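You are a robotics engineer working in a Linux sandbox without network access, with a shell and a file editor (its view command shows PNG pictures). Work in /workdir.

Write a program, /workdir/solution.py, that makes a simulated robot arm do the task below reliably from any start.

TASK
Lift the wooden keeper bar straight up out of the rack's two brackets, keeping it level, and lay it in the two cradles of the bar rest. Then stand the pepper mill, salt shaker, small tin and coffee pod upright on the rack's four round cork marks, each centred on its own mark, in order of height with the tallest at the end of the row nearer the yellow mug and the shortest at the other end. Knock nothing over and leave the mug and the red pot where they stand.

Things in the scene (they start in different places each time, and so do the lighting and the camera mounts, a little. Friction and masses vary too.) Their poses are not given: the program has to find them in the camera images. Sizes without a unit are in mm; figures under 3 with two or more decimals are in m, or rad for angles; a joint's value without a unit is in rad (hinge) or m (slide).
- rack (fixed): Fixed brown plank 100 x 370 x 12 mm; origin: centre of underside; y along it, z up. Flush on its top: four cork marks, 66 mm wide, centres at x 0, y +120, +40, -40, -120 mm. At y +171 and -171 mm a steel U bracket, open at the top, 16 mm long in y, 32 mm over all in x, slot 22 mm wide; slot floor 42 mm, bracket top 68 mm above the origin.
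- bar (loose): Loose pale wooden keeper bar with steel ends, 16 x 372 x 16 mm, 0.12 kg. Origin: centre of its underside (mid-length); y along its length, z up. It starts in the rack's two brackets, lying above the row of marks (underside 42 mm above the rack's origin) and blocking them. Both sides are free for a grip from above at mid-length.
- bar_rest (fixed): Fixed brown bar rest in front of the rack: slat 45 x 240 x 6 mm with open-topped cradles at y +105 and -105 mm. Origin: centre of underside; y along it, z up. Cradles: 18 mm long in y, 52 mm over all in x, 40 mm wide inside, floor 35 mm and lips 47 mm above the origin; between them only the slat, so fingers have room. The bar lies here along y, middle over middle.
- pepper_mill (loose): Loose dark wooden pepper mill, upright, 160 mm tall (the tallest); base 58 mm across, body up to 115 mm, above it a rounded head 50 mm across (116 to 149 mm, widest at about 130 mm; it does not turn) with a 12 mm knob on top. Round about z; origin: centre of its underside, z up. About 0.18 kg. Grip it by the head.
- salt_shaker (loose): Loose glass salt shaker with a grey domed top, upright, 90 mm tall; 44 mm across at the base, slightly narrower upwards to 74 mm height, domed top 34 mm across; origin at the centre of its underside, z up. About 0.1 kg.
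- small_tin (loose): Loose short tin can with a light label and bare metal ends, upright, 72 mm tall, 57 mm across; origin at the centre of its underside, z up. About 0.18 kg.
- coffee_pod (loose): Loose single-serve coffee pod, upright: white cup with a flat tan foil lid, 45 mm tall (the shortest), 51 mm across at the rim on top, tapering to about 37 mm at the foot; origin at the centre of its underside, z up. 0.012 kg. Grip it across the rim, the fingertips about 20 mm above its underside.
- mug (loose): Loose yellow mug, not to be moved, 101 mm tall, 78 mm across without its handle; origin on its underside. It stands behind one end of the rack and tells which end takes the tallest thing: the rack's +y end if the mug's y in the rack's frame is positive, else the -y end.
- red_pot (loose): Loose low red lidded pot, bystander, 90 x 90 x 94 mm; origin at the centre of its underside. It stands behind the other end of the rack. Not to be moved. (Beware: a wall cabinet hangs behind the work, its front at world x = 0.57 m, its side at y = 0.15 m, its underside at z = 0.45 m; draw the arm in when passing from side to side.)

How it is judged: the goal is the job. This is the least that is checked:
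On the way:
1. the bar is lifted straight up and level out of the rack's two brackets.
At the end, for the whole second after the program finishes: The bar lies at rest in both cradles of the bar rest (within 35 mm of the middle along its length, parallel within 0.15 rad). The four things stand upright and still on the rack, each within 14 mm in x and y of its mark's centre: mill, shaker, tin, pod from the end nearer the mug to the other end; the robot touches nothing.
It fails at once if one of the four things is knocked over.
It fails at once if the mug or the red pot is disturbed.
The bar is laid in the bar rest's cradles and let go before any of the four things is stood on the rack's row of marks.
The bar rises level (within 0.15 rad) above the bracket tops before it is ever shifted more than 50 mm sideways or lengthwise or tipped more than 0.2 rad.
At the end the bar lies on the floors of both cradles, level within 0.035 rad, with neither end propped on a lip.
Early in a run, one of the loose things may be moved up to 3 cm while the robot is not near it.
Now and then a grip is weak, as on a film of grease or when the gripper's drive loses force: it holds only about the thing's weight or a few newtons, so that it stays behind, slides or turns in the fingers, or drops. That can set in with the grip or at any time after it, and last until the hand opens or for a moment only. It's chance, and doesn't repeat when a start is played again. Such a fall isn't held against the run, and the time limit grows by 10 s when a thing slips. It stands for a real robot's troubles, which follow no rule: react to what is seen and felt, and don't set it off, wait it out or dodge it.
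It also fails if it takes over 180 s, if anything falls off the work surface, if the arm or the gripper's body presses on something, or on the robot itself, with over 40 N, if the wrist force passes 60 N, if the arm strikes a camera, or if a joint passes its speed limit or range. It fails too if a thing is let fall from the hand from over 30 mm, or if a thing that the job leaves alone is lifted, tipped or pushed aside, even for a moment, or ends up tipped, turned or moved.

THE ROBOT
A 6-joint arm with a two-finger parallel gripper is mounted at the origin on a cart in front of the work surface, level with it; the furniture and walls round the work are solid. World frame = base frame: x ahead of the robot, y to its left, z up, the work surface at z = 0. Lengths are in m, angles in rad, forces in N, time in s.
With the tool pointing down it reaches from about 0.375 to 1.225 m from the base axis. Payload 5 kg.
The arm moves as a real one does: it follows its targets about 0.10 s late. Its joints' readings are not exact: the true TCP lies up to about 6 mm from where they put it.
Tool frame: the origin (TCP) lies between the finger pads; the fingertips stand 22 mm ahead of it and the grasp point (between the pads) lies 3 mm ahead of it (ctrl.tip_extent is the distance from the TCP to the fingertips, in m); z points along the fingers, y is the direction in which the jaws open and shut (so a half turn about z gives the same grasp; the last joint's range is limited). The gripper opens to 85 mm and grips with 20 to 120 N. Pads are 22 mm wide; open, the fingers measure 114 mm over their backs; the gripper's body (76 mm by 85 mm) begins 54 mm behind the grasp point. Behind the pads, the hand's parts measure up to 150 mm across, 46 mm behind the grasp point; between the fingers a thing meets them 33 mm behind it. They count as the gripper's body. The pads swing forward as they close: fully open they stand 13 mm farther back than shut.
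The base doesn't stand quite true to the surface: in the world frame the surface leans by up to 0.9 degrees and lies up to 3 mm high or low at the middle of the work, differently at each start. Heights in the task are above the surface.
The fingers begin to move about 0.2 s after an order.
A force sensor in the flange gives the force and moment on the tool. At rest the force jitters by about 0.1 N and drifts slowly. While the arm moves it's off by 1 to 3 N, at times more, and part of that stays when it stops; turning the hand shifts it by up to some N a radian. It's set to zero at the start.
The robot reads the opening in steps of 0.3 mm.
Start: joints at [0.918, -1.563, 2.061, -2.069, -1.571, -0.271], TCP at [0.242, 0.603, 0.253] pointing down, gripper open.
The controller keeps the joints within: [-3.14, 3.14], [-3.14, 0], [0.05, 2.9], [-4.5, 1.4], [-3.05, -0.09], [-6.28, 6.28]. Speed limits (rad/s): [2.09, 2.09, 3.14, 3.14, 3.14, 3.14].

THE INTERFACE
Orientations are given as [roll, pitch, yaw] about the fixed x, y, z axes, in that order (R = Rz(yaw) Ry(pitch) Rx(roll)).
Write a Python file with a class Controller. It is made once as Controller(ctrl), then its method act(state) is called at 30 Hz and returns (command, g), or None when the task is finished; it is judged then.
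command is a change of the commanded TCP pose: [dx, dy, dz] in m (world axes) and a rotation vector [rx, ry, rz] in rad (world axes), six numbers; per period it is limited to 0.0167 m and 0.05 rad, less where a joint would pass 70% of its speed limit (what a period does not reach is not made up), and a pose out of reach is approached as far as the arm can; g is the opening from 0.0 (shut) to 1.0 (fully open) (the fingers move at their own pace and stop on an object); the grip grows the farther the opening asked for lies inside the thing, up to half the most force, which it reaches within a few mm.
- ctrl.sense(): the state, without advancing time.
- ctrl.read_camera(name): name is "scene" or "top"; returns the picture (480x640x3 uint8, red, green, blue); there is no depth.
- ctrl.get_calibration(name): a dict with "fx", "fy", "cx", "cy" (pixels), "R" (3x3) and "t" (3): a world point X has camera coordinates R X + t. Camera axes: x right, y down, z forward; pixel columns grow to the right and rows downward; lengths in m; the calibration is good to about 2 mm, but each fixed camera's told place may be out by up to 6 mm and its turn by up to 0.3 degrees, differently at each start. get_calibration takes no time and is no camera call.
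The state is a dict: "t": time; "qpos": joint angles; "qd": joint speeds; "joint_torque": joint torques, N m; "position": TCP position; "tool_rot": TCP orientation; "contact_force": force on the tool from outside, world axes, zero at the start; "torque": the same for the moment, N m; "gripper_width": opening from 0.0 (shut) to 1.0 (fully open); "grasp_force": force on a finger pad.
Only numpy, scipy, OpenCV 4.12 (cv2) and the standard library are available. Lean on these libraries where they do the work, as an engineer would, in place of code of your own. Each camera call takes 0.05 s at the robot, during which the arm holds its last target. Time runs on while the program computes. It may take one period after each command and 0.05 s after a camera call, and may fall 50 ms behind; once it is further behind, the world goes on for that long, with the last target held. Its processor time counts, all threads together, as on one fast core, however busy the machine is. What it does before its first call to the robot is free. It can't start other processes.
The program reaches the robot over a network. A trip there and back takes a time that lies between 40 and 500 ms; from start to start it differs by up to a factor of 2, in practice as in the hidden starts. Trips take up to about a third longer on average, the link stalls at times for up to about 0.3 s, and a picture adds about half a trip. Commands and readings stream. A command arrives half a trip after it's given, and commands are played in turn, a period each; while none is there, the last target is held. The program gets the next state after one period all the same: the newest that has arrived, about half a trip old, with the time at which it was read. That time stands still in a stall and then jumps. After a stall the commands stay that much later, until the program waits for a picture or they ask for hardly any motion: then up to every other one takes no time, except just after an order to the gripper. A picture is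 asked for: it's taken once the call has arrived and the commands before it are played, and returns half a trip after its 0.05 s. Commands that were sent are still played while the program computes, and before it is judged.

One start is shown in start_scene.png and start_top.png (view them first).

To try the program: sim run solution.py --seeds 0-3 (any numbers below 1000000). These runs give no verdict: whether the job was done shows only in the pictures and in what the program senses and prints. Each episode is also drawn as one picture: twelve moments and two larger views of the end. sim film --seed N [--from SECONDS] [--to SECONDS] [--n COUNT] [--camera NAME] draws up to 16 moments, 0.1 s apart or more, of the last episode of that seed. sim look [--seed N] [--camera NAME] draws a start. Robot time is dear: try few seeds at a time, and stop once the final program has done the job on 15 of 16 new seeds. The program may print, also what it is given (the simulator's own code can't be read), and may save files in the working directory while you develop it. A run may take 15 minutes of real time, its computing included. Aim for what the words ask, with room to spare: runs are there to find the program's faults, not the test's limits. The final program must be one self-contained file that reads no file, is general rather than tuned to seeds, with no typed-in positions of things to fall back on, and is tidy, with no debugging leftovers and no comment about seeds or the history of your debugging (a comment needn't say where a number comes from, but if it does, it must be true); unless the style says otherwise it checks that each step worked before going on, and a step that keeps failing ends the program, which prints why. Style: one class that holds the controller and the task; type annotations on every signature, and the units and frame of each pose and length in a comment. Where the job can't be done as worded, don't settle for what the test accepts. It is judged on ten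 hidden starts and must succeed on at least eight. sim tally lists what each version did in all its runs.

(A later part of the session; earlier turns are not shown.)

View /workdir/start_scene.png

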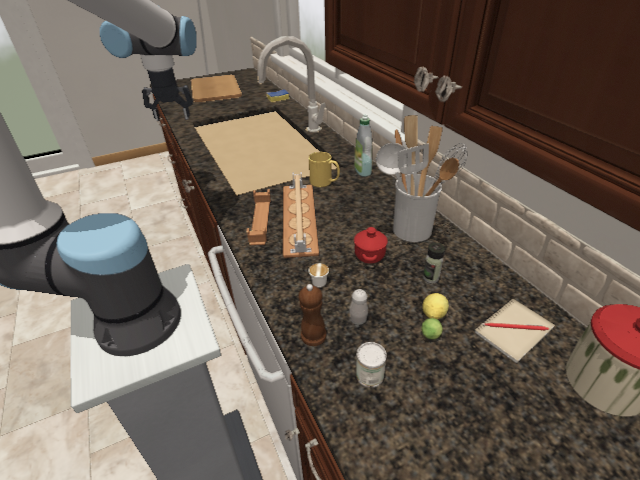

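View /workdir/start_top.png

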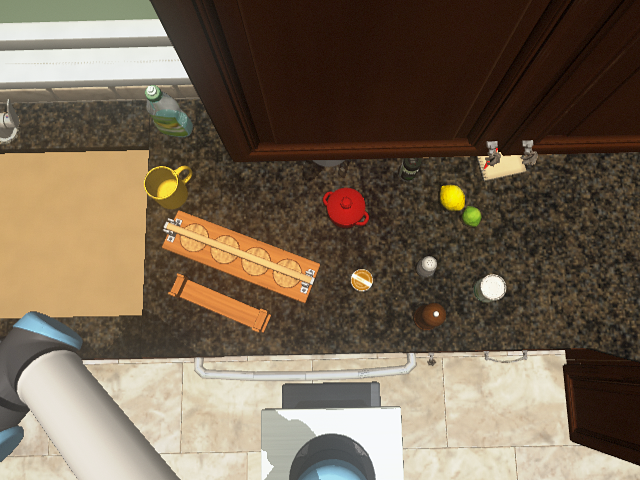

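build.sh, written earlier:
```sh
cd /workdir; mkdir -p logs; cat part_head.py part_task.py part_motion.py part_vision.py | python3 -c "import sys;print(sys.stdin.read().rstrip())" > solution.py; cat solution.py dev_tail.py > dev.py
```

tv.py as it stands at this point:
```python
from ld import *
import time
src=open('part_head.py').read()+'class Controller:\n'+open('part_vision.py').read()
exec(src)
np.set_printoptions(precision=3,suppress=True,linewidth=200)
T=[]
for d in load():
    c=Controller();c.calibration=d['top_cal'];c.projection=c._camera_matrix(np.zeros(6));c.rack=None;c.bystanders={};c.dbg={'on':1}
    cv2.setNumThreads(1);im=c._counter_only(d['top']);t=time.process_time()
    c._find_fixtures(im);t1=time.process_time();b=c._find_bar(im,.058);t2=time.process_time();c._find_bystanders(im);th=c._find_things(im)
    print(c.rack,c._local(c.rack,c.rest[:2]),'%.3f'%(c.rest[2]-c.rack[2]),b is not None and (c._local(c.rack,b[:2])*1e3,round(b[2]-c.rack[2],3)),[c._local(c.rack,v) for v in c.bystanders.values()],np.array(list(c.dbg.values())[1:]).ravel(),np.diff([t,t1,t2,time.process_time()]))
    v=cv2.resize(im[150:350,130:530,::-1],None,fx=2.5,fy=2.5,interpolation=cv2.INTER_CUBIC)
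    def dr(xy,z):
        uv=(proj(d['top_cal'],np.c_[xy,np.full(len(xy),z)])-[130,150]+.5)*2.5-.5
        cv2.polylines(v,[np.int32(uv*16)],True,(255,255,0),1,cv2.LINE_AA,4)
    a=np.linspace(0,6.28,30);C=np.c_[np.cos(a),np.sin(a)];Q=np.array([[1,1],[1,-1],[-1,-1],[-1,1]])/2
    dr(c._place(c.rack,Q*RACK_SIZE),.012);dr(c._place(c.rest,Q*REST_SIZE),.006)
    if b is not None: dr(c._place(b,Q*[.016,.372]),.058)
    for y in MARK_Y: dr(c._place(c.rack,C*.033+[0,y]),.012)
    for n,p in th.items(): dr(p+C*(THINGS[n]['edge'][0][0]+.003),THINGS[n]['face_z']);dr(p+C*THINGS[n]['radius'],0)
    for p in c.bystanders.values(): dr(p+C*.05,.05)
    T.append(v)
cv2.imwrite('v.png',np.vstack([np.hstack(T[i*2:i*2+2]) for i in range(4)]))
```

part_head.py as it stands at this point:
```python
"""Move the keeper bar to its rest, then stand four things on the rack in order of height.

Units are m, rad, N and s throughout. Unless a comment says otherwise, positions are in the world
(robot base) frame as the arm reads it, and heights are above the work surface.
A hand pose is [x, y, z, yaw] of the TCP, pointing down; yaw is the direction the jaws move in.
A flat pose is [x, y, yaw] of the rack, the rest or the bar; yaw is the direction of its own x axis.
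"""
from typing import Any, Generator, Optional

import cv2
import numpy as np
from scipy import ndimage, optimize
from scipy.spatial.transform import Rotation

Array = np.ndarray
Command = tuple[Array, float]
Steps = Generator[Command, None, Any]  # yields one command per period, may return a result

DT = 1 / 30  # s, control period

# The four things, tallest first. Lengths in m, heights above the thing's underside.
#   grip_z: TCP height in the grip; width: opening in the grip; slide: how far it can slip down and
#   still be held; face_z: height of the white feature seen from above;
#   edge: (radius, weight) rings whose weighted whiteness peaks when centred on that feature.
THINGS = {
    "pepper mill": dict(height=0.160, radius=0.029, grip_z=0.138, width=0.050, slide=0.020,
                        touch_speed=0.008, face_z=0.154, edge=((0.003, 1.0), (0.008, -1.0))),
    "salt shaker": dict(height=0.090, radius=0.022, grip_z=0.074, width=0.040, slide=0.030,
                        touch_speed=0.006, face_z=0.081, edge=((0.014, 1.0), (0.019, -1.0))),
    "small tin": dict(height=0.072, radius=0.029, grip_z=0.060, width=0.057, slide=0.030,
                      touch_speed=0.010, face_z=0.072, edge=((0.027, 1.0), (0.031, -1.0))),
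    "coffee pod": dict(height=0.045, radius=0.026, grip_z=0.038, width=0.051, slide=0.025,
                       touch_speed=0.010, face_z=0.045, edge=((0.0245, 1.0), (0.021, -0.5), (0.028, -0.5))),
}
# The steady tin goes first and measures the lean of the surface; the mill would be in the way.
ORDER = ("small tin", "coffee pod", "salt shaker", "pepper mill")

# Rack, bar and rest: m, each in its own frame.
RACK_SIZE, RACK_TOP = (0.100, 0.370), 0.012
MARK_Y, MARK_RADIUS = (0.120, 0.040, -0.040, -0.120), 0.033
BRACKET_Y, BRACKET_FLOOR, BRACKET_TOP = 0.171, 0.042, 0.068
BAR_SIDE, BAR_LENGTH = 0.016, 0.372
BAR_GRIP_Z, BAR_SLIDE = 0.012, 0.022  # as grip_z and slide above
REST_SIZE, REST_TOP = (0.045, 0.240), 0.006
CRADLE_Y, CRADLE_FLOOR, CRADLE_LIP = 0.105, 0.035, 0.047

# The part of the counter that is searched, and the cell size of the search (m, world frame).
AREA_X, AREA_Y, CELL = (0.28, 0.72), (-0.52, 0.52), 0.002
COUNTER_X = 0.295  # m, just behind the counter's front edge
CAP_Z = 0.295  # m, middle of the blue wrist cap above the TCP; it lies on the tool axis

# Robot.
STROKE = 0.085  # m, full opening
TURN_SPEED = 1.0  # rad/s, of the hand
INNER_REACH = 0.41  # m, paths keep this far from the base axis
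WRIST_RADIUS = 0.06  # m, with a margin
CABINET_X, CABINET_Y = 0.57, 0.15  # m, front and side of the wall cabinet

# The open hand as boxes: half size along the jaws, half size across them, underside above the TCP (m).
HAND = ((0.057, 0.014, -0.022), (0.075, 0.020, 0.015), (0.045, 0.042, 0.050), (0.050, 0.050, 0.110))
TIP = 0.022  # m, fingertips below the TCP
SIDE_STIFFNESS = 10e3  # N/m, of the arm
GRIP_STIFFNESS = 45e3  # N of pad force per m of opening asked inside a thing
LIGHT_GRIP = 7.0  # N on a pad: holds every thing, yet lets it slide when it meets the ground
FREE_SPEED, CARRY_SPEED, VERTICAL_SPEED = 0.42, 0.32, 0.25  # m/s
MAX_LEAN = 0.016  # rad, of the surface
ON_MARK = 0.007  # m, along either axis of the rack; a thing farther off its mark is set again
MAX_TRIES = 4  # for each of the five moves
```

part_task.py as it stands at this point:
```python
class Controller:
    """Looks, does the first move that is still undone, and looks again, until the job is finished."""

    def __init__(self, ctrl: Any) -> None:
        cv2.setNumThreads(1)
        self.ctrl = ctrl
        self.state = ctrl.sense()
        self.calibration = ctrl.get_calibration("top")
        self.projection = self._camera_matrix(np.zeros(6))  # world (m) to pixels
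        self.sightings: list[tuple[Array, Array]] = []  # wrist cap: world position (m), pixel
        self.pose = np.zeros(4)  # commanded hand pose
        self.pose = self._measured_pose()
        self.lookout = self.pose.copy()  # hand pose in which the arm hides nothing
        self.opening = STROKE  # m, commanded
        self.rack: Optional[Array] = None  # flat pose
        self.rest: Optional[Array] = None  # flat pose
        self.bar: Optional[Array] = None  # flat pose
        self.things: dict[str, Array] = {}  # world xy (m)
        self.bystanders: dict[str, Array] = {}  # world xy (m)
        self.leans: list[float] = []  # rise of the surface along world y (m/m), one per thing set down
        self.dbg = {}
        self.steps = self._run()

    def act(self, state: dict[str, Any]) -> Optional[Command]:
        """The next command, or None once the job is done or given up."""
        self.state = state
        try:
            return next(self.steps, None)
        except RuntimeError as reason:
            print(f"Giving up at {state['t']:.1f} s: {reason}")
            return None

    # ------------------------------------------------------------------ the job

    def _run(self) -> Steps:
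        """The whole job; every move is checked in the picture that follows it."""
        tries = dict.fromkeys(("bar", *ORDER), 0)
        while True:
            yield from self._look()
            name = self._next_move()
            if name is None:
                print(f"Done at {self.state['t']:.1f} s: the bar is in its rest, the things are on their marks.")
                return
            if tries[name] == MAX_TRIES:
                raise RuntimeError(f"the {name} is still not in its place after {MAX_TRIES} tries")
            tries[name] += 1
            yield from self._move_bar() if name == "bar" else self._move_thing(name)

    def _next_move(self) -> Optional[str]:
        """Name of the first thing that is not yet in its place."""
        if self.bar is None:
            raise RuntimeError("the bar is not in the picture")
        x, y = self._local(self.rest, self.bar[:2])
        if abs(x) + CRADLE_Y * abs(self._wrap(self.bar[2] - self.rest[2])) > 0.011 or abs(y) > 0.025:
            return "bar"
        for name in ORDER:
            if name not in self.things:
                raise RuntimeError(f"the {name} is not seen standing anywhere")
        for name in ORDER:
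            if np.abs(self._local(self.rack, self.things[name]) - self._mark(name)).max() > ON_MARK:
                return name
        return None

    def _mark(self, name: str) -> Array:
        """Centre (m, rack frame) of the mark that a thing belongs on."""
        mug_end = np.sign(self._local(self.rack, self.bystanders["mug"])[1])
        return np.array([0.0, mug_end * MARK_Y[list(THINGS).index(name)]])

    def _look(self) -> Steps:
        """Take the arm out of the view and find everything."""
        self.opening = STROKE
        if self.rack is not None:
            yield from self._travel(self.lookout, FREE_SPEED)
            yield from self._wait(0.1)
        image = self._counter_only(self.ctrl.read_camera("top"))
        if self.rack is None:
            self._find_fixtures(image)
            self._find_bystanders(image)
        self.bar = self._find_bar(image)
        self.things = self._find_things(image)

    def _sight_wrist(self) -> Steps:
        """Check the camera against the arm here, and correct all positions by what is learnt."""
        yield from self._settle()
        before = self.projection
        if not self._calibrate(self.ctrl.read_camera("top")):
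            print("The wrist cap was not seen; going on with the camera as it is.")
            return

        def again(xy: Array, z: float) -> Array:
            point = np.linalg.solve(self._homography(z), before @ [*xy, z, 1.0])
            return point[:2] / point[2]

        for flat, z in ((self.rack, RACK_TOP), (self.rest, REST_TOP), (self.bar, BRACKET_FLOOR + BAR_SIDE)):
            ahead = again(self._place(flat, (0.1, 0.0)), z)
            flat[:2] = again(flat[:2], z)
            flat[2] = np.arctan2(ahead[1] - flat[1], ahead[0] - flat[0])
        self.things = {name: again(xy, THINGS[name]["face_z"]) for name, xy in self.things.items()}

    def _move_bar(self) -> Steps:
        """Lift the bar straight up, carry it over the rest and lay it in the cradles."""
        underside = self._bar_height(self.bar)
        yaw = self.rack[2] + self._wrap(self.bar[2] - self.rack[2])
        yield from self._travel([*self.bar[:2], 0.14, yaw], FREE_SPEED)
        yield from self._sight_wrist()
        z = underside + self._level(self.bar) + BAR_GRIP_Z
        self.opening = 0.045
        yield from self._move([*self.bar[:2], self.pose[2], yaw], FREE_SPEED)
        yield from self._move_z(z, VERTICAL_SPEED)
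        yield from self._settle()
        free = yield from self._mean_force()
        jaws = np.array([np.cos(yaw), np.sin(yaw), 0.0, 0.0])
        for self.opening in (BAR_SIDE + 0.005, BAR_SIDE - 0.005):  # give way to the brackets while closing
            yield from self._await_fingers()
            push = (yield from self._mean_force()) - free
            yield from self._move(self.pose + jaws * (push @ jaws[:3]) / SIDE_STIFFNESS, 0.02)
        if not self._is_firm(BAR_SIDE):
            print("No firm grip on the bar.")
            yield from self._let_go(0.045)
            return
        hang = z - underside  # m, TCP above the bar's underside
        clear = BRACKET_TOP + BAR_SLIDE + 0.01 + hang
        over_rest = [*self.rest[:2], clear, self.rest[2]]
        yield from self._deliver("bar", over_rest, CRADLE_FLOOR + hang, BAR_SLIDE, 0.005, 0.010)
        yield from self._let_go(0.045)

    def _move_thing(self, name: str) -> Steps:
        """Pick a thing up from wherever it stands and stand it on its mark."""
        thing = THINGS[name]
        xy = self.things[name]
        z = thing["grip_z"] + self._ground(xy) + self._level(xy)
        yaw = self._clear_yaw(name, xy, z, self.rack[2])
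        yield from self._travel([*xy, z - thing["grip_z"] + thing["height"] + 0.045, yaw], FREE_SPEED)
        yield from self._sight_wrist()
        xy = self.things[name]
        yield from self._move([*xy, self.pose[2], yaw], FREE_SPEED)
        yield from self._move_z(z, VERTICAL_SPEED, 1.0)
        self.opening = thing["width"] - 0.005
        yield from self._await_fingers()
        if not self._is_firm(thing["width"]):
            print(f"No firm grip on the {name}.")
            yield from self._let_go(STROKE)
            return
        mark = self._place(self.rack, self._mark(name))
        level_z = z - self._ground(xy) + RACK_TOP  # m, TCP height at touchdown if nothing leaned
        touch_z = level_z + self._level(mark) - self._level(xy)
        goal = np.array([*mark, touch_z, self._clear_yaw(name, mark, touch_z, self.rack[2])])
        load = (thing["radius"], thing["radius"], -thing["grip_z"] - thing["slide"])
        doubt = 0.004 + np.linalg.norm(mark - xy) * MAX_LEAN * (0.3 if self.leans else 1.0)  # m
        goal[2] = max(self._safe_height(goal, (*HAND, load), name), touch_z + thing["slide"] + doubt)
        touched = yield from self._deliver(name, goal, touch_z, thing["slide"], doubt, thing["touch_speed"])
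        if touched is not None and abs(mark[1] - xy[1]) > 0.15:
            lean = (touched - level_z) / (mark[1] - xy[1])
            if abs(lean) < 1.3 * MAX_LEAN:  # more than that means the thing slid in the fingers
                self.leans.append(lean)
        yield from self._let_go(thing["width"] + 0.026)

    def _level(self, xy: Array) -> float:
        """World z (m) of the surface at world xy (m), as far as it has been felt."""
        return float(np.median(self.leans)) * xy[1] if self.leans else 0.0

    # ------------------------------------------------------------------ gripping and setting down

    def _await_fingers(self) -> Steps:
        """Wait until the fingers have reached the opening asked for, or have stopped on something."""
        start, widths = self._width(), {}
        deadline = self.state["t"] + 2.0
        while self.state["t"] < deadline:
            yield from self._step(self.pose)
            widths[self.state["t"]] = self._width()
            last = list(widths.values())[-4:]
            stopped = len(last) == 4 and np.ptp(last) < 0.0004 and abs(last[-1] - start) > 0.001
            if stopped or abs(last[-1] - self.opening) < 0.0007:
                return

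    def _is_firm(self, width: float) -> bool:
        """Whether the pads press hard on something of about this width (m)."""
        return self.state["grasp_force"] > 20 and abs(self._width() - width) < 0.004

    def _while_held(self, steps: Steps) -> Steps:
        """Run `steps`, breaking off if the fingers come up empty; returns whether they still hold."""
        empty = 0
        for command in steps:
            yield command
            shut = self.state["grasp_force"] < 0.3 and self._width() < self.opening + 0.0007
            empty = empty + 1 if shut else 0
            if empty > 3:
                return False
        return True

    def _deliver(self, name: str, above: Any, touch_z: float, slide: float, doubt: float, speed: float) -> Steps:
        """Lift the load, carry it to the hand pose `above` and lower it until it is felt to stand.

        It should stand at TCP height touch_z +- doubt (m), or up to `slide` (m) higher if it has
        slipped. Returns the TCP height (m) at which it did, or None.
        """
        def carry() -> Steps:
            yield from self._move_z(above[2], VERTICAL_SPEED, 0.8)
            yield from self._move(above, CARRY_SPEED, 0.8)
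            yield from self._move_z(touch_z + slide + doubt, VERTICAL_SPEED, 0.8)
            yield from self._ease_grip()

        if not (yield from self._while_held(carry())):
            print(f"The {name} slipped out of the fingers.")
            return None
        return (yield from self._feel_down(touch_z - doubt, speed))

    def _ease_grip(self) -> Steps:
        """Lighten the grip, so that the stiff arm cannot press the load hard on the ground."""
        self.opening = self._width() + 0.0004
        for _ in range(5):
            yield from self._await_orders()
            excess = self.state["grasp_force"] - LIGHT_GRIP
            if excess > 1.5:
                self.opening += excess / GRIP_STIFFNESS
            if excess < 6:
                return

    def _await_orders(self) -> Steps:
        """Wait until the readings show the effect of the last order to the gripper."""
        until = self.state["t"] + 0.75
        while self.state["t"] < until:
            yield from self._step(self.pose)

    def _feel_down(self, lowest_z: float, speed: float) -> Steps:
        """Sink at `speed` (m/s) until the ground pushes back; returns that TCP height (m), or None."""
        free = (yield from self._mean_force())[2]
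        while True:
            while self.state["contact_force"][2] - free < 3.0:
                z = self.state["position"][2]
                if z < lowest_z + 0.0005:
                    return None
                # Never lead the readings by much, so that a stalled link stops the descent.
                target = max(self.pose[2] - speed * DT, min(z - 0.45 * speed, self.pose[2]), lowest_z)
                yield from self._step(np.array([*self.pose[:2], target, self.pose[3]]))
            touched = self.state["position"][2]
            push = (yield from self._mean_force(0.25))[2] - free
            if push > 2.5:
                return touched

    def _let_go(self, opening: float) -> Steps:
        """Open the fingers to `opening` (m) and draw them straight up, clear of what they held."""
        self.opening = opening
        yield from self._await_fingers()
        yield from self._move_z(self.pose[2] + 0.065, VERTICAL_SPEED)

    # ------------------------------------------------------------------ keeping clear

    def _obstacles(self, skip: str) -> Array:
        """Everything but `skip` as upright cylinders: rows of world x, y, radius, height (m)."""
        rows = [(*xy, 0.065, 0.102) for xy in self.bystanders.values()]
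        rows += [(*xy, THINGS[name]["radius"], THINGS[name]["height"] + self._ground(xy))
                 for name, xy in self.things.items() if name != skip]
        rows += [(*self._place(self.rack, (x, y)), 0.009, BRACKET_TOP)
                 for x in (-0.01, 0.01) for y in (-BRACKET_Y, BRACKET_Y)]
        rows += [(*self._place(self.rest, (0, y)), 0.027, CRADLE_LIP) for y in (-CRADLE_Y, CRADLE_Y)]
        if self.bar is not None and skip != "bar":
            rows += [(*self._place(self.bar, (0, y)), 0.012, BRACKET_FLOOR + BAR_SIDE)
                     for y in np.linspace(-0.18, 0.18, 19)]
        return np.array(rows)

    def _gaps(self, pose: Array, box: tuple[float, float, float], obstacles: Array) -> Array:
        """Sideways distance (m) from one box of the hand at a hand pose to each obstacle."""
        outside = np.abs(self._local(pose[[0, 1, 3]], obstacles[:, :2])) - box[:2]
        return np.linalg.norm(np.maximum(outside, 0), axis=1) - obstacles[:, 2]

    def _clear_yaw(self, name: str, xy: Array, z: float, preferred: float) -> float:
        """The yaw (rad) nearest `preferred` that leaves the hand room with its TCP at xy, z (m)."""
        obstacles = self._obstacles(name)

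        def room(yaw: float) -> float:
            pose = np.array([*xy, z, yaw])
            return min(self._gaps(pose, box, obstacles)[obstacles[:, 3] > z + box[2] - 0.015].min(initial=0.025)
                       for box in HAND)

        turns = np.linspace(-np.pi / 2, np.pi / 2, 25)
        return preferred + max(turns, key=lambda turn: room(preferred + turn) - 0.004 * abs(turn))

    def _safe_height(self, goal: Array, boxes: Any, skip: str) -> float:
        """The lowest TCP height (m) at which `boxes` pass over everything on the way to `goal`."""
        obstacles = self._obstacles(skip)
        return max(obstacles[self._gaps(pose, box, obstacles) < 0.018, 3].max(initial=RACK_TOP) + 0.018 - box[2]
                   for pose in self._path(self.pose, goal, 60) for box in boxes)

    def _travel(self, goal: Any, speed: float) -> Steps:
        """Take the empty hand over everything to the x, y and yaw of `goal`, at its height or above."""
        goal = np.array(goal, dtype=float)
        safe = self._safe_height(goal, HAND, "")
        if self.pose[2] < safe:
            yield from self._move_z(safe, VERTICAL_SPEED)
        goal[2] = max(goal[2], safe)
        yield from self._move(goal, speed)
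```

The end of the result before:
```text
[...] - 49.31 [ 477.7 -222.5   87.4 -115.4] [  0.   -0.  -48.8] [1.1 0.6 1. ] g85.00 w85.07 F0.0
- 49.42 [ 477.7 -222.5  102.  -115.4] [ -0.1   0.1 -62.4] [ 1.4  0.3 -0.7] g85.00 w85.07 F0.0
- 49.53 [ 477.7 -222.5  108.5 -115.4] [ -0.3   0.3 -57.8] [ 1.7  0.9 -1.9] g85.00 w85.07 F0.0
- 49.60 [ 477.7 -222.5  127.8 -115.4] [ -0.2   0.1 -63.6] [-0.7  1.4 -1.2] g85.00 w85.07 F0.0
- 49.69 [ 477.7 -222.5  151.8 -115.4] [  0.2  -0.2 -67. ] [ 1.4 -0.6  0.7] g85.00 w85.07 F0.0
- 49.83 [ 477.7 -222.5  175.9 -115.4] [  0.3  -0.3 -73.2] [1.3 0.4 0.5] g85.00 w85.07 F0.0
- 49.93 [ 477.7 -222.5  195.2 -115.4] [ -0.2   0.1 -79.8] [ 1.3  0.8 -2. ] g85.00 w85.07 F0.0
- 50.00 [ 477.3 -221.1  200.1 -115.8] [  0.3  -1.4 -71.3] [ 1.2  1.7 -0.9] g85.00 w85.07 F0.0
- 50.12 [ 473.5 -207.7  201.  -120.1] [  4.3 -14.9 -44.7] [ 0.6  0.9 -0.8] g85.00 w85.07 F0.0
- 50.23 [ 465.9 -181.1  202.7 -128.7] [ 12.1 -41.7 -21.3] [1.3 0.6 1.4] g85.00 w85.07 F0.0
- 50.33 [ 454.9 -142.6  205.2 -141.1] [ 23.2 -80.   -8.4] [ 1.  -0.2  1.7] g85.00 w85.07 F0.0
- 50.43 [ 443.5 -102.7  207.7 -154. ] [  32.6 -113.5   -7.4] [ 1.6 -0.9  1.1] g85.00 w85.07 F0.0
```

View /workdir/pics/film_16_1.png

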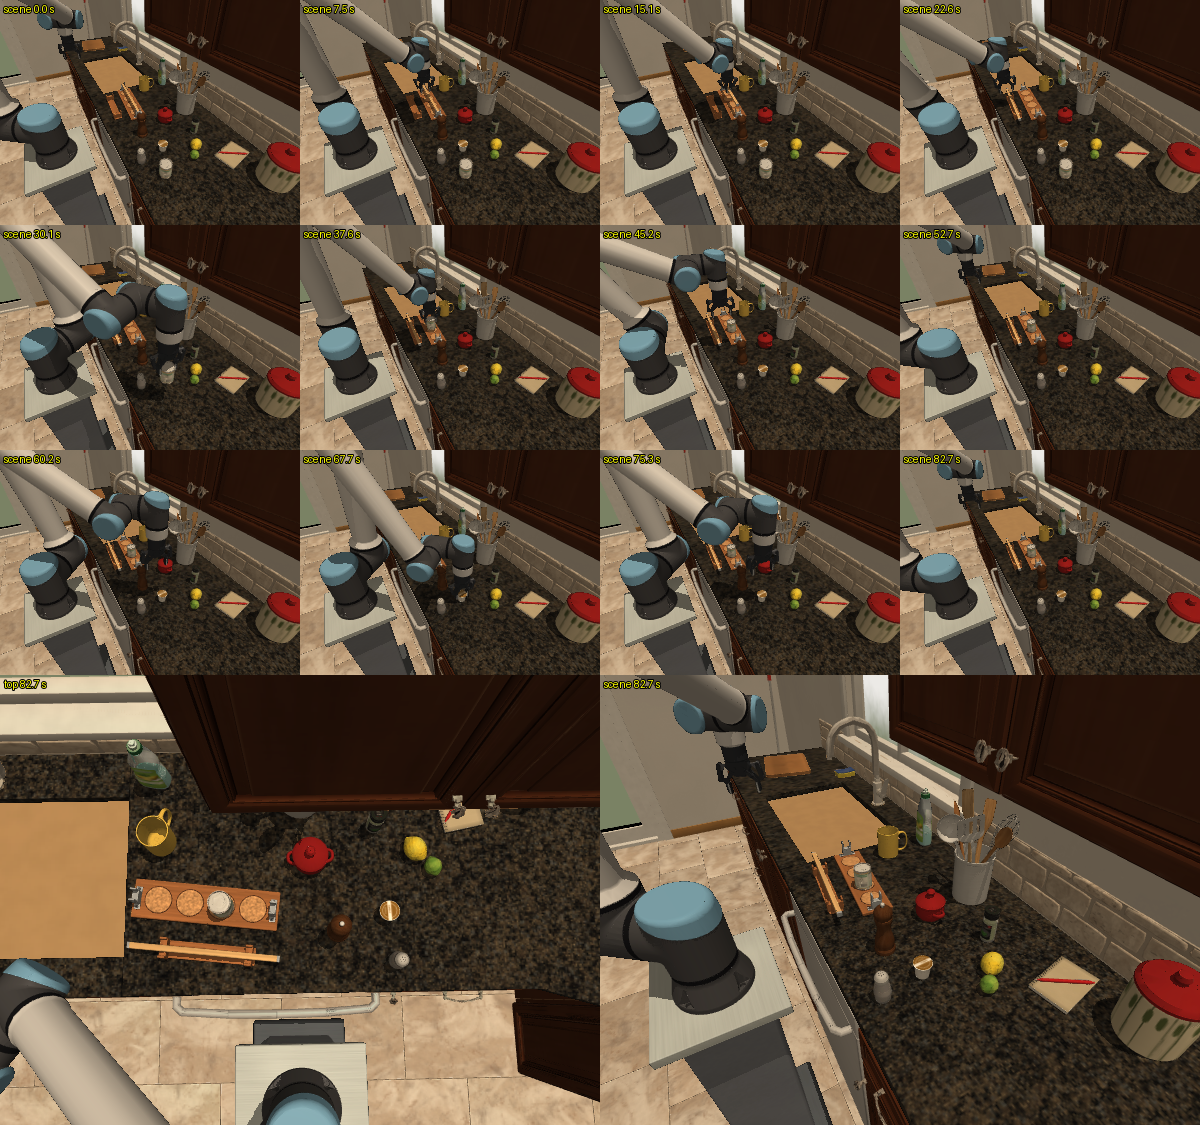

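```bash
cd /workdir; python3 - <<'E'
s=open('part_head.py').read()
s=s.replace('width=0.051','width=0.048').replace('width=0.057','width=0.056')
s=s.replace("MAX_LEAN =","CLOSING_SPEED = 0.035  # m/s, of the opening near a thing\nMAX_LEAN =")
open('part_head.py','w').write(s)
s=open('part_task.py').read()
s=s.replace('''        self.opening = thing["width"] - 0.005
        yield from self._await_fingers()
''','''        yield from self._close(thing["width"] + 0.016, thing["width"] - 0.005)
''')
s=s.replace('''        for self.opening in (BAR_SIDE + 0.005, BAR_SIDE - 0.005):  # give way to the brackets while closing
            yield from self._await_fingers()
''','''        for opening in (BAR_SIDE + 0.005, BAR_SIDE - 0.005):  # give way to the brackets while closing
            yield from self._close(opening + 0.01, opening)
''')
s=s.replace('''        self.opening = 0.045
        yield from self._move([*self.bar[:2], self.pose[2], yaw], FREE_SPEED)
''','''        self.opening = 0.045
        xy = self.bar[:2]
        if abs(underside - BRACKET_FLOOR) < 1e-6:  # mid-slot, where the bar has play both ways
            xy, yaw = self._place(self.rack, (0.0, self._local(self.rack, xy)[1])), self.rack[2]
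        yield from self._move([*xy, self.pose[2], yaw], FREE_SPEED)
''')
s=s.replace('''    def _await_fingers(''','''    def _close(self, near: float, opening: float) -> Steps:
        """Close quickly to the opening `near` (m), then gently to `opening` (m)."""
        for self.opening in np.linspace(near, opening, round((near - opening) / CLOSING_SPEED / DT)):
            yield from self._step(self.pose)
        yield from self._await_fingers()

    def _await_fingers(''')
a=s.index('        start, widths = ');b=s.index('    def _is_firm')
s=s[:a]+'''        closing = self.opening < self._width()
        deadline = self.state["t"] + 1.5
        while self.state["t"] < deadline and abs(self._width() - self.opening) > 0.0007:
            yield from self._step(self.pose)
            if closing and self.state["grasp_force"] > 45:
                return

'''+s[b:]
open('part_task.py','w').write(s)
E
python3 -c "
import pickle,cv2,numpy as np
P=pickle.load(open('logs/221742_1555.pkl','rb'))
cv2.imwrite('v.png',np.vstack([np.hstack([p[0][100:400,:,::-1] for p in P[i*3:i*3+3]]) for i in range(2)]))"
sh build.sh; time sim run dev.py --seeds 2-5
```

View /workdir/v.png

```text
seed 2: ran (81.72 s, 0.81 s of it while the program computed)
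  peaks (forces smoothed over 0.04 s; joint_speed as a share of its limit): {'wrist_N': 22.16, 'joint_speed': 0.56}
  printed:
    id 222054_1636
    0.0 bar [122.4, -1.8, 52.4] miss []
       bar w 15.1 F 59 -> w 15.1 F 58; ease 1.6s F 5.6; carry z 112 touch -0.4 peak before 4 touch 13
    14.2 bar [-2.1, 0.2, 0.8] miss []
       small tin w 55.8 F 61 -> w 55.8 F 64; ease 1.5s F 9.2; carry z 198 touch 3.9 peak before 15 touch 21
    30.6 bar [-2.1, 0.2, 0.8] ('small ', [-0.1, -1.3]) miss []
       coffee pod w 47.3 F 59 -> w 47.0 F 61; ease 3.1s F 11.0; carry z 171 touch 0.4 peak before 24 touch 22
    48.6 bar [-2.1, 0.2, 1.1] ('small ', [-0.1, -1.3]) ('coffee', [-0.9, -3.0]) miss []
    No firm grip on the salt shaker.
    56.4 bar [-2.1, 0.2, 1.0] ('small ', [-0.1, -1.3]) ('coffee', [-1.0, -3.0]) miss []
    No firm grip on the salt shaker.
    64.3 bar [-2.1, 0.2, 1.1] ('small ', [-0.1, -1.3]) ('coffee', [-1.0, -3.0]) miss []
    No firm grip on the salt shaker.
    72.1 bar [-2.1, 0.0, 1.1] ('small ', [-0.1, -1.3]) ('coffee', [-1.0, -3.0]) miss []
    No firm grip on the salt shaker.
    79.9 bar [-2.1, 0.2, 0.9] ('small ', [-0.1, -1.3]) ('coffee', [-1.0, -3.0]) miss []
    Giving up at 79.9 s: the salt shaker is still not in its place after 4 tries
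seed 3: ran (84.12 s, 1.17 s of it while the program computed)
  peaks (forces smoothed over 0.04 s; joint_speed as a share of its limit): {'wrist_N': 27.49, 'joint_speed': 0.56}
  printed:
    id 222054_1634
    0.0 bar [116.9, 19.1, -5.2] miss []
       bar w 15.1 F 58 -> w 15.1 F 58; ease 1.5s F 11.3; carry z 112 touch -2.5 peak before 5 touch 24
    14.3 bar [-2.7, -0.2, 1.9] miss []
       small tin w 55.8 F 51 -> w 55.5 F 64; ease 1.5s F 12.3; carry z 200 touch 3.3 peak before 26 touch 28
    32.1 bar [-2.7, -0.1, 1.8] ('small ', [-1.7, -4.4]) miss []
       coffee pod w 47.3 F 59 -> w 47.0 F 62; ease 3.1s F 11.2; carry z 149 touch 0.4 peak before 28 touch 23
    48.5 bar [-2.7, -0.1, 1.7] ('small ', [-1.7, -4.4]) ('coffee', [-1.9, -1.9]) miss []
    No firm grip on the salt shaker.
    56.8 bar [-2.7, -0.1, 1.7] ('small ', [-1.7, -4.4]) ('coffee', [-1.9, -1.9]) miss []
    No firm grip on the salt shaker.
    65.2 bar [-2.7, -0.1, 1.8] ('small ', [-1.7, -4.4]) ('coffee', [-1.9, -1.9]) miss []
    No firm grip on the salt shaker.
    73.9 bar [-2.7, -0.1, 1.8] ('small ', [-1.7, -4.4]) ('coffee', [-1.9, -2.0]) miss []
    No firm grip on the salt shaker.
    82.4 bar [-2.7, -0.1, 1.8] ('small ', [-1.8, -4.3]) ('coffee', [-1.9, -2.0]) miss []
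    Giving up at 82.4 s: the salt shaker is still not in its place after 4 tries
seed 4: ran (89.32 s, 0.89 s of it while the program computed)
  peaks (forces smoothed over 0.04 s; joint_speed as a share of its limit): {'wrist_N': 16.49, 'joint_speed': 0.57}
  printed:
    id 222054_1637
    0.0 bar [116.3, -6.1, 5.1] miss []
       bar w 15.1 F 59 -> w 15.1 F 59; ease 1.5s F 4.3; carry z 112 touch 0.1 peak before 3 touch 8
    14.0 bar [-1.7, 0.9, -1.3] miss []
       small tin w 56.2 F 60 -> w 55.8 F 64; ease 1.5s F 6.7; carry z 210 touch -1.4 peak before 20 touch 13
    31.2 bar [-1.8, 1.2, -1.7] ('small ', [-0.1, 0.8]) miss []
       coffee pod w 47.3 F 59 -> w 47.3 F 61; ease 3.1s F 9.8; carry z 165 touch 0.8 peak before 15 touch 17
    47.9 bar [-1.8, 1.2, -1.7] ('small ', [-0.1, 0.9]) ('coffee', [-0.6, -2.5]) miss []
    No firm grip on the salt shaker.
    57.8 bar [-1.8, 1.0, -1.3] ('small ', [-0.1, 0.9]) ('coffee', [-0.5, -2.6]) miss []
    No firm grip on the salt shaker.
    67.7 bar [-1.7, 1.0, -1.4] ('small ', [-0.2, 0.9]) ('coffee', [-0.5, -2.7]) miss []
    No firm grip on the salt shaker.
    77.8 bar [-1.8, 1.0, -1.4] ('small ', [-0.1, 0.8]) ('coffee', [-0.5, -2.6]) miss []
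    No firm grip on the salt shaker.
    87.7 bar [-1.7, 1.0, -1.3] ('small ', [-0.1, 0.8]) ('coffee', [-0.6, -2.6]) miss []
    Giving up at 87.7 s: the salt shaker is still not in its place after 4 tries
seed 5: ran (101.29 s, 1.08 s of it while the program computed)
  peaks (forces smoothed over 0.04 s; joint_speed as a share of its limit): {'wrist_N': 22.75, 'joint_speed': 0.57}
  printed:
    id 222054_1638
    0.0 bar [125.5, -9.8, 40.3] miss []
       bar w 15.1 F 59 -> w 15.1 F 58; ease 1.5s F 4.9; carry z 112 touch 0.0 peak before 13 touch 11
    14.7 bar [-1.8, 0.4, -0.5] miss []
    The small tin slipped out of the fingers.
       small tin w 55.8 F 61 -> w 0.0 F 0; ease 0.0s F 0.0; carry z 268 touch None peak before 31 touch 12
    25.1 bar [-1.7, 0.2, -0.6] miss []
       small tin w 55.8 F 61 -> w 55.5 F 64; ease 1.5s F 9.6; carry z 268 touch 8.3 peak before 17 touch 21
    44.0 bar [-1.7, 0.2, -0.6] ('small ', [-0.3, -4.3]) miss []
       coffee pod w 47.6 F 59 -> w 47.3 F 62; ease 3.1s F 10.2; carry z 165 touch 1.4 peak before 24 touch 21
    61.2 bar [-1.8, 0.2, -0.6] ('small ', [-0.4, -4.3]) ('coffee', [-1.2, -2.7]) miss []
    No firm grip on the salt shaker.
    70.7 bar [-1.8, 0.2, -0.6] ('small ', [-0.4, -4.3]) ('coffee', [-1.2, -2.6]) miss []
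    No firm grip on the salt shaker.
    80.3 bar [-1.8, 0.2, -0.6] ('small ', [-0.3, -4.3]) ('coffee', [-1.3, -2.6]) miss []
    No firm grip on the salt shaker.
    89.8 bar [-1.8, 0.3, -0.8] ('small ', [-0.3, -4.3]) ('coffee', [-1.3, -2.6]) miss []
    No firm grip on the salt shaker.
    99.2 bar [-1.8, 0.3, -0.7] ('small ', [-0.3, -4.3]) ('coffee', [-1.2, -2.6]) miss []
    Giving up at 99.2 s: the salt shaker is still not in its place after 4 tries
seed 2 drawn, picture: /workdir/pics/film_20_2.png
seed 3 drawn, picture: /workdir/pics/film_20_3.png
seed 4 drawn, picture: /workdir/pics/film_20_4.png
seed 5 drawn, picture: /workdir/pics/film_20_5.png
4 run

real	5m18.039s
user	0m0.081s
sys	0m0.016s
```

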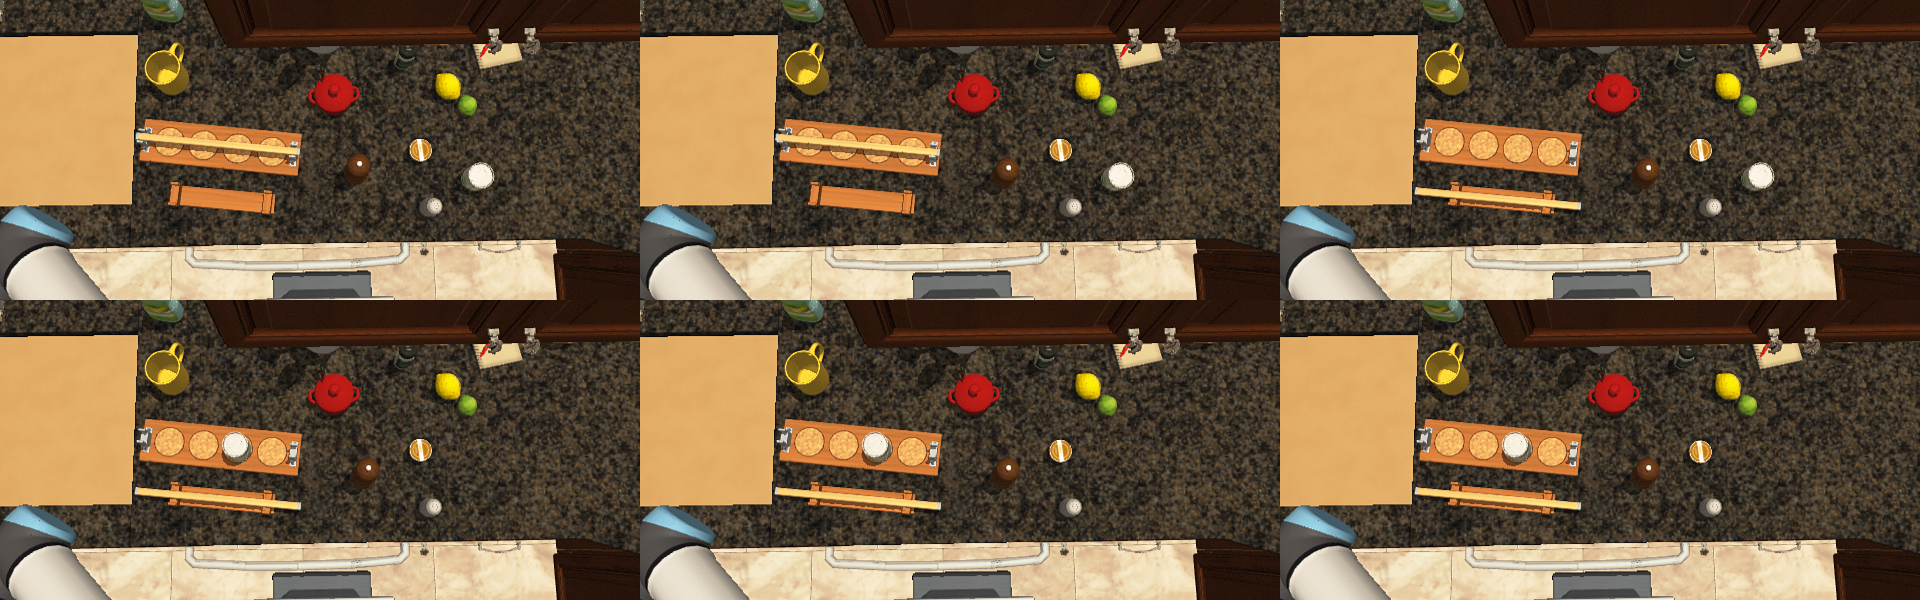

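```bash
cd /workdir; for f in logs/222054*.log; do echo $f; grep 'g35.00' $f | awk 'NR%25==0' | head -4; done; echo; grep -n carry logs/222054_1638.log | awk '$2>19&&$2<23&&NR%2==0' | head -50; grep ease logs/222054_1638.log | awk '$2>45&&NR%8==0'
```

```text
logs/222054_1634.log
- 69.95 [ 448.1 -203.7   72.5 -356.1] [ 0. -0. -0.] [0.1 0.3 0.3] g35.00 w53.87 F0.0
logs/222054_1636.log
- 68.46 [ 431.6  -77.8   73.1 -373.1] [ 0.  0. -0.] [ 0.2 -0.3  0.3] g35.00 w60.11 F0.0
logs/222054_1637.log
- 63.33 [ 397.8 -358.8   74.7 -376.4] [ 0.1 -0.1  0.1] [-0.3  1.8  9.2] g35.00 w36.13 F19.5
- 83.18 [ 394.  -357.7   74.7 -376.4] [ 0. -0. -0.] [1.4 0.3 0.3] g35.00 w40.73 F0.5
logs/222054_1638.log
- 75.95 [  370.8  -247.9    70.2 -1102. ] [ 0.  -0.1  0. ] [1.4 0.1 0.5] g35.00 w43.68 F0.1
- 94.90 [  366.8  -239.9    70.4 -1101.7] [-0. -0. -0.] [ 1.4 -0.2  0.6] g35.00 w48.94 F0.0

563:carry 20.52 [ 404.4 -345.4   60.8 -318.9] [ 0.2 -0.4 -0.4] [-0.9  2.8 11.9] g51.00 w55.84 F60.9
565:carry 20.57 [ 404.4 -345.4   65.  -318.9] [ 0.2 -0.4 -4.6] [-0.7  2.1 11.6] g51.00 w55.84 F60.9
567:carry 20.62 [ 404.4 -345.4   72.5 -318.9] [  0.2  -0.4 -12.1] [ 0.5 -2.1  3.9] g51.00 w55.51 F63.7
569:carry 20.68 [ 404.4 -345.4   83.3 -318.9] [  0.2  -0.3 -23. ] [ 0.2 -1.1 -0.4] g51.00 w56.17 F33.6
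571:carry 20.78 [ 404.4 -345.4   97.4 -318.9] [  0.1  -0.2 -37.3] [ 0.8 -1.8  0.5] g51.00 w56.82 F12.5
573:carry 20.85 [ 404.4 -345.4  114.1 -318.9] [ -0.1   0.1 -53.2] [ 0.8 -1.1 -1.3] g51.00 w56.82 F12.1
575:carry 20.90 [ 404.4 -345.4  130.7 -318.9] [ -0.1   0.2 -67.7] [ 0.5 -0.7 -2.3] g51.00 w56.82 F11.3
577:carry 20.97 [ 404.4 -345.4  147.4 -318.9] [ -0.2   0.2 -78.8] [ 0.4 -0.7 -1.7] g51.00 w56.49 F9.4
579:carry 21.04 [ 404.4 -345.4  164.  -318.9] [ -0.1   0.2 -85.3] [ 0.8 -1.  -1.3] g51.00 w56.49 F5.8
581:carry 21.12 [ 404.4 -345.4  180.6 -318.9] [ -0.1   0.1 -87.6] [ 0.8 -0.2 -1. ] g51.00 w52.55 F0.0
583:carry 21.18 [ 404.4 -345.4  197.3 -318.9] [ -0.   -0.  -88.8] [ 0.7 -1.   0.8] g51.00 w50.91 F0.0
ease 52.08 [ 543.1  342.2   85.7 -840.4] [-0.1 -0.  18.5] [ 0.4 -1.2  0.1] g47.70 w47.30 F61.5
ease 52.33 [ 543.1  342.2   85.7 -840.4] [-0.2 -0.1  0.2] [ 1.2 -0.5 -0.6] g47.70 w47.30 F61.5
ease 52.62 [ 543.1  342.2   85.7 -840.4] [-0. -0. -0.] [ 0.8 -0.7 -0.4] g47.70 w47.95 F43.2
ease 52.88 [ 543.1  342.2   85.7 -840.4] [-0. -0. -0.] [ 1.2 -0.8 -0.1] g48.50 w47.95 F43.2
ease 53.15 [ 543.1  342.2   85.7 -840.4] [-0. -0. -0.] [ 0.9 -0.8 -0.2] g48.50 w47.95 F43.2
ease 53.41 [ 543.1  342.2   85.7 -840.4] [-0. -0. -0.] [ 1.1 -0.8 -0.1] g48.50 w48.61 F21.7
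ease 53.67 [ 543.1  342.2   85.7 -840.4] [-0. -0. -0.] [ 1.  -0.9  0.1] g48.83 w48.61 F21.7
ease 53.93 [ 543.1  342.2   85.7 -840.4] [-0. -0. -0.] [ 0.5 -0.7 -0. ] g48.83 w48.94 F14.9
ease 54.00 [ 543.1  342.2   85.7 -840.4] [-0. -0. -0.] [ 0.8 -0.9 -0.1] g48.83 w48.94 F14.8
ease 54.48 [ 543.1  342.2   85.7 -840.4] [-0. -0. -0.] [ 0.7 -0.9  0.1] g49.00 w48.94 F14.8
ease 54.76 [ 543.1  342.2   85.7 -840.4] [-0. -0. -0.] [ 1.2 -0.7  0.1] g49.00 w48.94 F11.8
ease 55.00 [ 543.1  342.2   85.7 -840.4] [-0. -0. -0.] [ 1.  -0.9 -0.1] g49.00 w48.94 F11.7
```

```bash
cd /workdir; python3 - <<'E'
s=open('part_head.py').read()
s=s.replace('width=0.040','width=0.036').replace('CAP_Z = 0.295','CAP_Z = 0.299')
s=s.replace("GRIP_STIFFNESS = 45e3  # N of pad force per m of opening asked inside a thing","GRIP_STIFFNESS = (28e3, 48e3)  # least and most N of pad force per m of opening asked inside a thing")
s=s.replace("LIGHT_GRIP =","FIRM_GRIP = 25.0  # N on a pad; less than this with the fingers shut hard means a weak grip\nLIGHT_GRIP =")
open('part_head.py','w').write(s)
s=open('part_task.py').read()
s=s.replace('["grasp_force"] > 20 and','["grasp_force"] > FIRM_GRIP and')
a=s.index('        self.opening = self._width() + 0.0004');b=s.index('    def _await_orders')
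s=s[:a]+'''        force = self.state["grasp_force"]
        self.opening = self._width() + (force - 20.0) * 1e-5  # the fingers spring back about 1 mm in all
        step, stiffness = 0.0, GRIP_STIFFNESS[1]
        for _ in range(5):
            yield from self._await_orders()
            drop, force = force - self.state["grasp_force"], self.state["grasp_force"]
            if step > 0:
                stiffness = np.clip(drop / step, *GRIP_STIFFNESS)
            step = max(force - LIGHT_GRIP, 0.0) / stiffness
            self.opening += step
            if force < LIGHT_GRIP + 8:
                return

'''+s[b:]
s=s.replace('''        def carry() -> Steps:
''','''        start_z, width = self.pose[2], self._width()
        yield from self._move_z(start_z + 0.008, VERTICAL_SPEED, 0.5)
        yield from self._settle()
        if not self._is_firm(width):
            print(f"The grip on the {name} gave way as it was lifted.")
            return None

        def carry() -> Steps:
''')
s=s.replace("self._move_z(start_z + 0.008","self._move_z(self.pose[2] + 0.005").replace("start_z, width = self.pose[2], self._width()","width = self._width()")
s=s.replace('''                z = self.state["position"][2]
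                if z < lowest''','''                if self.state["grasp_force"] > LIGHT_GRIP + 10:  # a weak drive has come back
                    self.opening += (self.state["grasp_force"] - LIGHT_GRIP) / GRIP_STIFFNESS[1]
                    yield from self._await_orders()
                z = self.state["position"][2]
                if z < lowest''')
open('part_task.py','w').write(s)
s=open('dev_tail.py').read()
s=s.replace("        s.pk=max(","""        weak=s.tag=='carry' and st['grasp_force']<25
        if weak!=getattr(s,'wk',False) and s.tag=='carry': print('   WEAK' if weak else '   firm again',round(st['t'],2),(st['position']*1e3).round())
        s.wk=weak
        s.pk=max(""")
open('dev_tail.py','w').write(s)
E
sh build.sh; time sim run dev.py --seeds 6-9
```

```text
seed 6: ran (109.95 s, 1.11 s of it while the program computed)
  peaks (forces smoothed over 0.04 s; joint_speed as a share of its limit): {'wrist_N': 35.45, 'joint_speed': 0.59}
  printed:
    id 222432_1770
    0.0 bar [119.7, 6.1, -52.8] miss []
       bar w 15.1 F 58 -> w 15.1 F 58; ease 1.5s F 6.3; carry z 112 touch 0.6 peak before 6 touch 14
    14.6 bar [-0.4, 0.3, 3.1] miss []
       small tin w 55.8 F 61 -> w 55.8 F 64; ease 1.5s F 8.2; carry z 268 touch 0.0 peak before 17 touch 21
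    34.9 bar [-0.4, 0.2, 3.0] ('small ', [0.9, 0.6]) miss []
       coffee pod w 47.6 F 46 -> w 47.3 F 61; ease 2.3s F 9.2; carry z 241 touch 0.7 peak before 22 touch 20
    53.4 bar [-0.4, 0.1, 3.0] ('small ', [0.8, 0.6]) ('coffee', [0.0, -0.2]) miss []
       salt shaker w 34.2 F 59 -> w 33.8 F 58; ease 3.1s F 13.3; carry z 282 touch 0.1 peak before 20 touch 30
    76.4 bar [-0.4, 0.2, 2.8] ('salt s', [1.5, -2.3]) ('small ', [0.9, 0.7]) ('coffee', [0.0, -0.1]) miss []
    The wrist cap was not seen; going on with the camera as it is.
    No firm grip on the pepper mill.
    84.2 bar [-0.4, 0.2, 2.7] ('salt s', [1.6, -2.2]) ('small ', [0.9, 0.6]) ('coffee', [-0.0, -0.1]) miss []
    The wrist cap was not seen; going on with the camera as it is.
    No firm grip on the pepper mill.
    91.9 bar [-0.4, 0.1, 2.9] ('salt s', [1.5, -2.2]) ('small ', [0.9, 0.6]) ('coffee', [0.0, -0.1]) miss []
    The wrist cap was not seen; going on with the camera as it is.
    No firm grip on the pepper mill.
    99.8 bar [-0.4, 0.2, 2.6] ('salt s', [1.5, -2.3]) ('small ', [0.9, 0.6]) ('coffee', [-0.0, -0.1]) miss []
    The wrist cap was not seen; going on with the camera as it is.
    No firm grip on the pepper mill.
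    108.1 bar [-0.4, 0.2, 2.8] ('salt s', [1.5, -2.2]) ('small ', [0.9, 0.7]) ('coffee', [-0.0, -0.1]) miss []
    Giving up at 108.1 s: the pepper mill is still not in its place after 4 tries
seed 7: ran (105.87 s, 1.19 s of it while the program computed)
  peaks (forces smoothed over 0.04 s; joint_speed as a share of its limit): {'wrist_N': 24.76, 'joint_speed': 0.58}
  printed:
    id 222431_1773
    0.0 bar [116.7, 14.9, 33.3] miss []
       bar w 15.1 F 58 -> w 15.1 F 58; ease 1.5s F 5.2; carry z 112 touch -1.3 peak before 11 touch 11
    14.7 bar [0.1, -0.4, 3.5] miss []
       small tin w 55.8 F 55 -> w 55.8 F 64; ease 1.5s F 9.5; carry z 176 touch 6.0 peak before 22 touch 22
    30.4 bar [0.1, -0.4, 3.4] ('small ', [1.6, -0.0]) miss []
       coffee pod w 47.6 F 46 -> w 47.3 F 61; ease 2.3s F 9.0; carry z 183 touch -1.2 peak before 24 touch 18
    48.2 bar [0.1, -0.4, 3.5] ('small ', [1.7, 0.1]) ('coffee', [0.6, 0.3]) miss []
       salt shaker w 33.5 F 56 -> w 33.2 F 59; ease 3.1s F 12.9; carry z 282 touch -1.0 peak before 18 touch 22
    70.7 bar [0.0, -0.6, 3.1] ('salt s', [0.8, -4.8]) ('small ', [1.6, 0.0]) ('coffee', [0.5, 0.2]) miss []
    No firm grip on the pepper mill.
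    79.0 bar [0.0, -0.6, 3.3] ('salt s', [-0.7, -4.5]) ('small ', [1.6, 0.0]) ('coffee', [0.5, 0.2]) miss []
    No firm grip on the pepper mill.
    87.2 bar [0.0, -0.6, 3.2] ('salt s', [-0.5, -4.5]) ('small ', [1.6, 0.0]) ('coffee', [0.5, 0.2]) miss []
       pepper mill w 46.3 F 53 -> w 46.0 F 55; ease 2.3s F 9.4; carry z 244 touch 0.3 peak before 25 touch 20
    104.2 bar [0.0, -0.6, 3.2] ('pepper', [-0.8, -0.6]) ('salt s', [-0.5, -4.6]) ('small ', [1.6, 0.0]) ('coffee', [0.5, 0.2]) miss []
    Done at 104.2 s: the bar is in its rest, the things are on their marks.
seed 8: ran (113.41 s, 1.15 s of it while the program computed)
  peaks (forces smoothed over 0.04 s; joint_speed as a share of its limit): {'wrist_N': 38.01, 'joint_speed': 0.58}
  printed:
    id 222431_1769
    0.0 bar [123.8, 10.3, 38.6] miss []
       bar w 15.1 F 59 -> w 15.1 F 58; ease 1.5s F 8.7; carry z 112 touch -0.1 peak before 11 touch 21
    15.2 bar [-1.9, 0.5, 0.6] miss []
       small tin w 55.8 F 61 -> w 55.8 F 64; ease 1.6s F 8.2; carry z 200 touch -1.1 peak before 22 touch 19
    34.4 bar [-1.9, 0.6, -0.4] ('small ', [-0.5, -1.1]) miss []
       coffee pod w 47.3 F 59 -> w 47.0 F 61; ease 2.3s F 9.5; carry z 171 touch 0.2 peak before 21 touch 20
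    52.4 bar [-1.9, 0.6, -0.4] ('small ', [-0.5, -1.1]) ('coffee', [-0.5, -2.3]) miss []
       salt shaker w 33.5 F 48 -> w 32.8 F 59; ease 2.3s F 15.3; carry z 206 touch 0.8 peak before 19 touch 29
    72.4 bar [-1.9, 0.6, -0.4] ('salt s', [-0.5, -2.3]) ('small ', [-0.6, -1.2]) ('coffee', [-0.6, -2.3]) miss []
    No firm grip on the pepper mill.
    82.2 bar [-1.9, 0.5, -0.5] ('salt s', [-0.7, -3.1]) ('small ', [-0.6, -1.2]) ('coffee', [-0.5, -2.1]) miss []
    No firm grip on the pepper mill.
    92.0 bar [-1.9, 0.6, -0.5] ('salt s', [-0.6, -3.3]) ('small ', [-0.6, -1.1]) ('coffee', [-0.5, -2.2]) miss []
    No firm grip on the pepper mill.
    101.8 bar [-1.9, 0.6, -0.4] ('salt s', [-0.6, -3.2]) ('small ', [-0.6, -1.1]) ('coffee', [-0.5, -2.2]) miss []
    No firm grip on the pepper mill.
    111.5 bar [-1.9, 0.6, -0.5] ('salt s', [-0.6, -3.2]) ('small ', [-0.5, -1.1]) ('coffee', [-0.5, -2.1]) miss []
    Giving up at 111.5 s: the pepper mill is still not in its place after 4 tries
seed 9: ran (106.44 s, 1.07 s of it while the program computed)
  peaks (forces smoothed over 0.04 s; joint_speed as a share of its limit): {'wrist_N': 28.78, 'joint_speed': 0.59}
  printed:
    id 222431_1772
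    0.0 bar [124.4, 19.4, 70.3] miss []
       bar w 15.1 F 59 -> w 15.1 F 58; ease 1.5s F 9.4; carry z 112 touch 0.5 peak before 12 touch 20
    14.3 bar [-0.5, 0.8, -0.3] miss []
       small tin w 56.2 F 50 -> w 55.8 F 64; ease 1.6s F 7.9; carry z 268 touch -3.9 peak before 23 touch 26
    34.1 bar [-0.5, 0.8, -0.1] ('small ', [0.0, -1.9]) miss []
       coffee pod w 47.0 F 59 -> w 47.0 F 61; ease 2.3s F 9.3; carry z 165 touch 1.0 peak before 20 touch 17
    50.5 bar [-0.5, 0.8, -0.3] ('small ', [0.0, -2.0]) ('coffee', [-0.1, -3.4]) miss []
       salt shaker w 33.5 F 49 -> w 33.2 F 59; ease 3.1s F 13.1; carry z 190 touch -0.8 peak before 18 touch 26
    71.4 bar [-0.5, 0.8, -0.2] ('salt s', [-0.5, -3.6]) ('small ', [0.0, -2.0]) ('coffee', [0.0, -3.3]) miss []
    No firm grip on the pepper mill.
    79.8 bar [-0.5, 0.8, -0.2] ('salt s', [-0.8, -3.9]) ('small ', [0.0, -1.9]) ('coffee', [-0.1, -3.4]) miss []
    No firm grip on the pepper mill.
    88.1 bar [-0.5, 0.8, -0.2] ('salt s', [-0.7, -3.9]) ('small ', [0.1, -1.9]) ('coffee', [-0.1, -3.4]) miss []
    No firm grip on the pepper mill.
    96.4 bar [-0.5, 0.8, -0.2] ('salt s', [-0.7, -4.0]) ('small ', [0.1, -2.0]) ('coffee', [-0.0, -3.3]) miss []
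    No firm grip on the pepper mill.
    104.6 bar [-0.5, 0.8, -0.1] ('salt s', [-0.7, -4.1]) ('small ', [0.0, -1.9]) ('coffee', [-0.1, -3.4]) miss []
    Giving up at 104.6 s: the pepper mill is still not in its place after 4 tries
seed 6 drawn, picture: /workdir/pics/film_24_6.png
seed 7 drawn, picture: /workdir/pics/film_24_7.png
seed 8 drawn, picture: /workdir/pics/film_24_8.png
seed 9 drawn, picture: /workdir/pics/film_24_9.png
4 run

real	6m47.266s
user	0m0.041s
sys	0m0.012s
```

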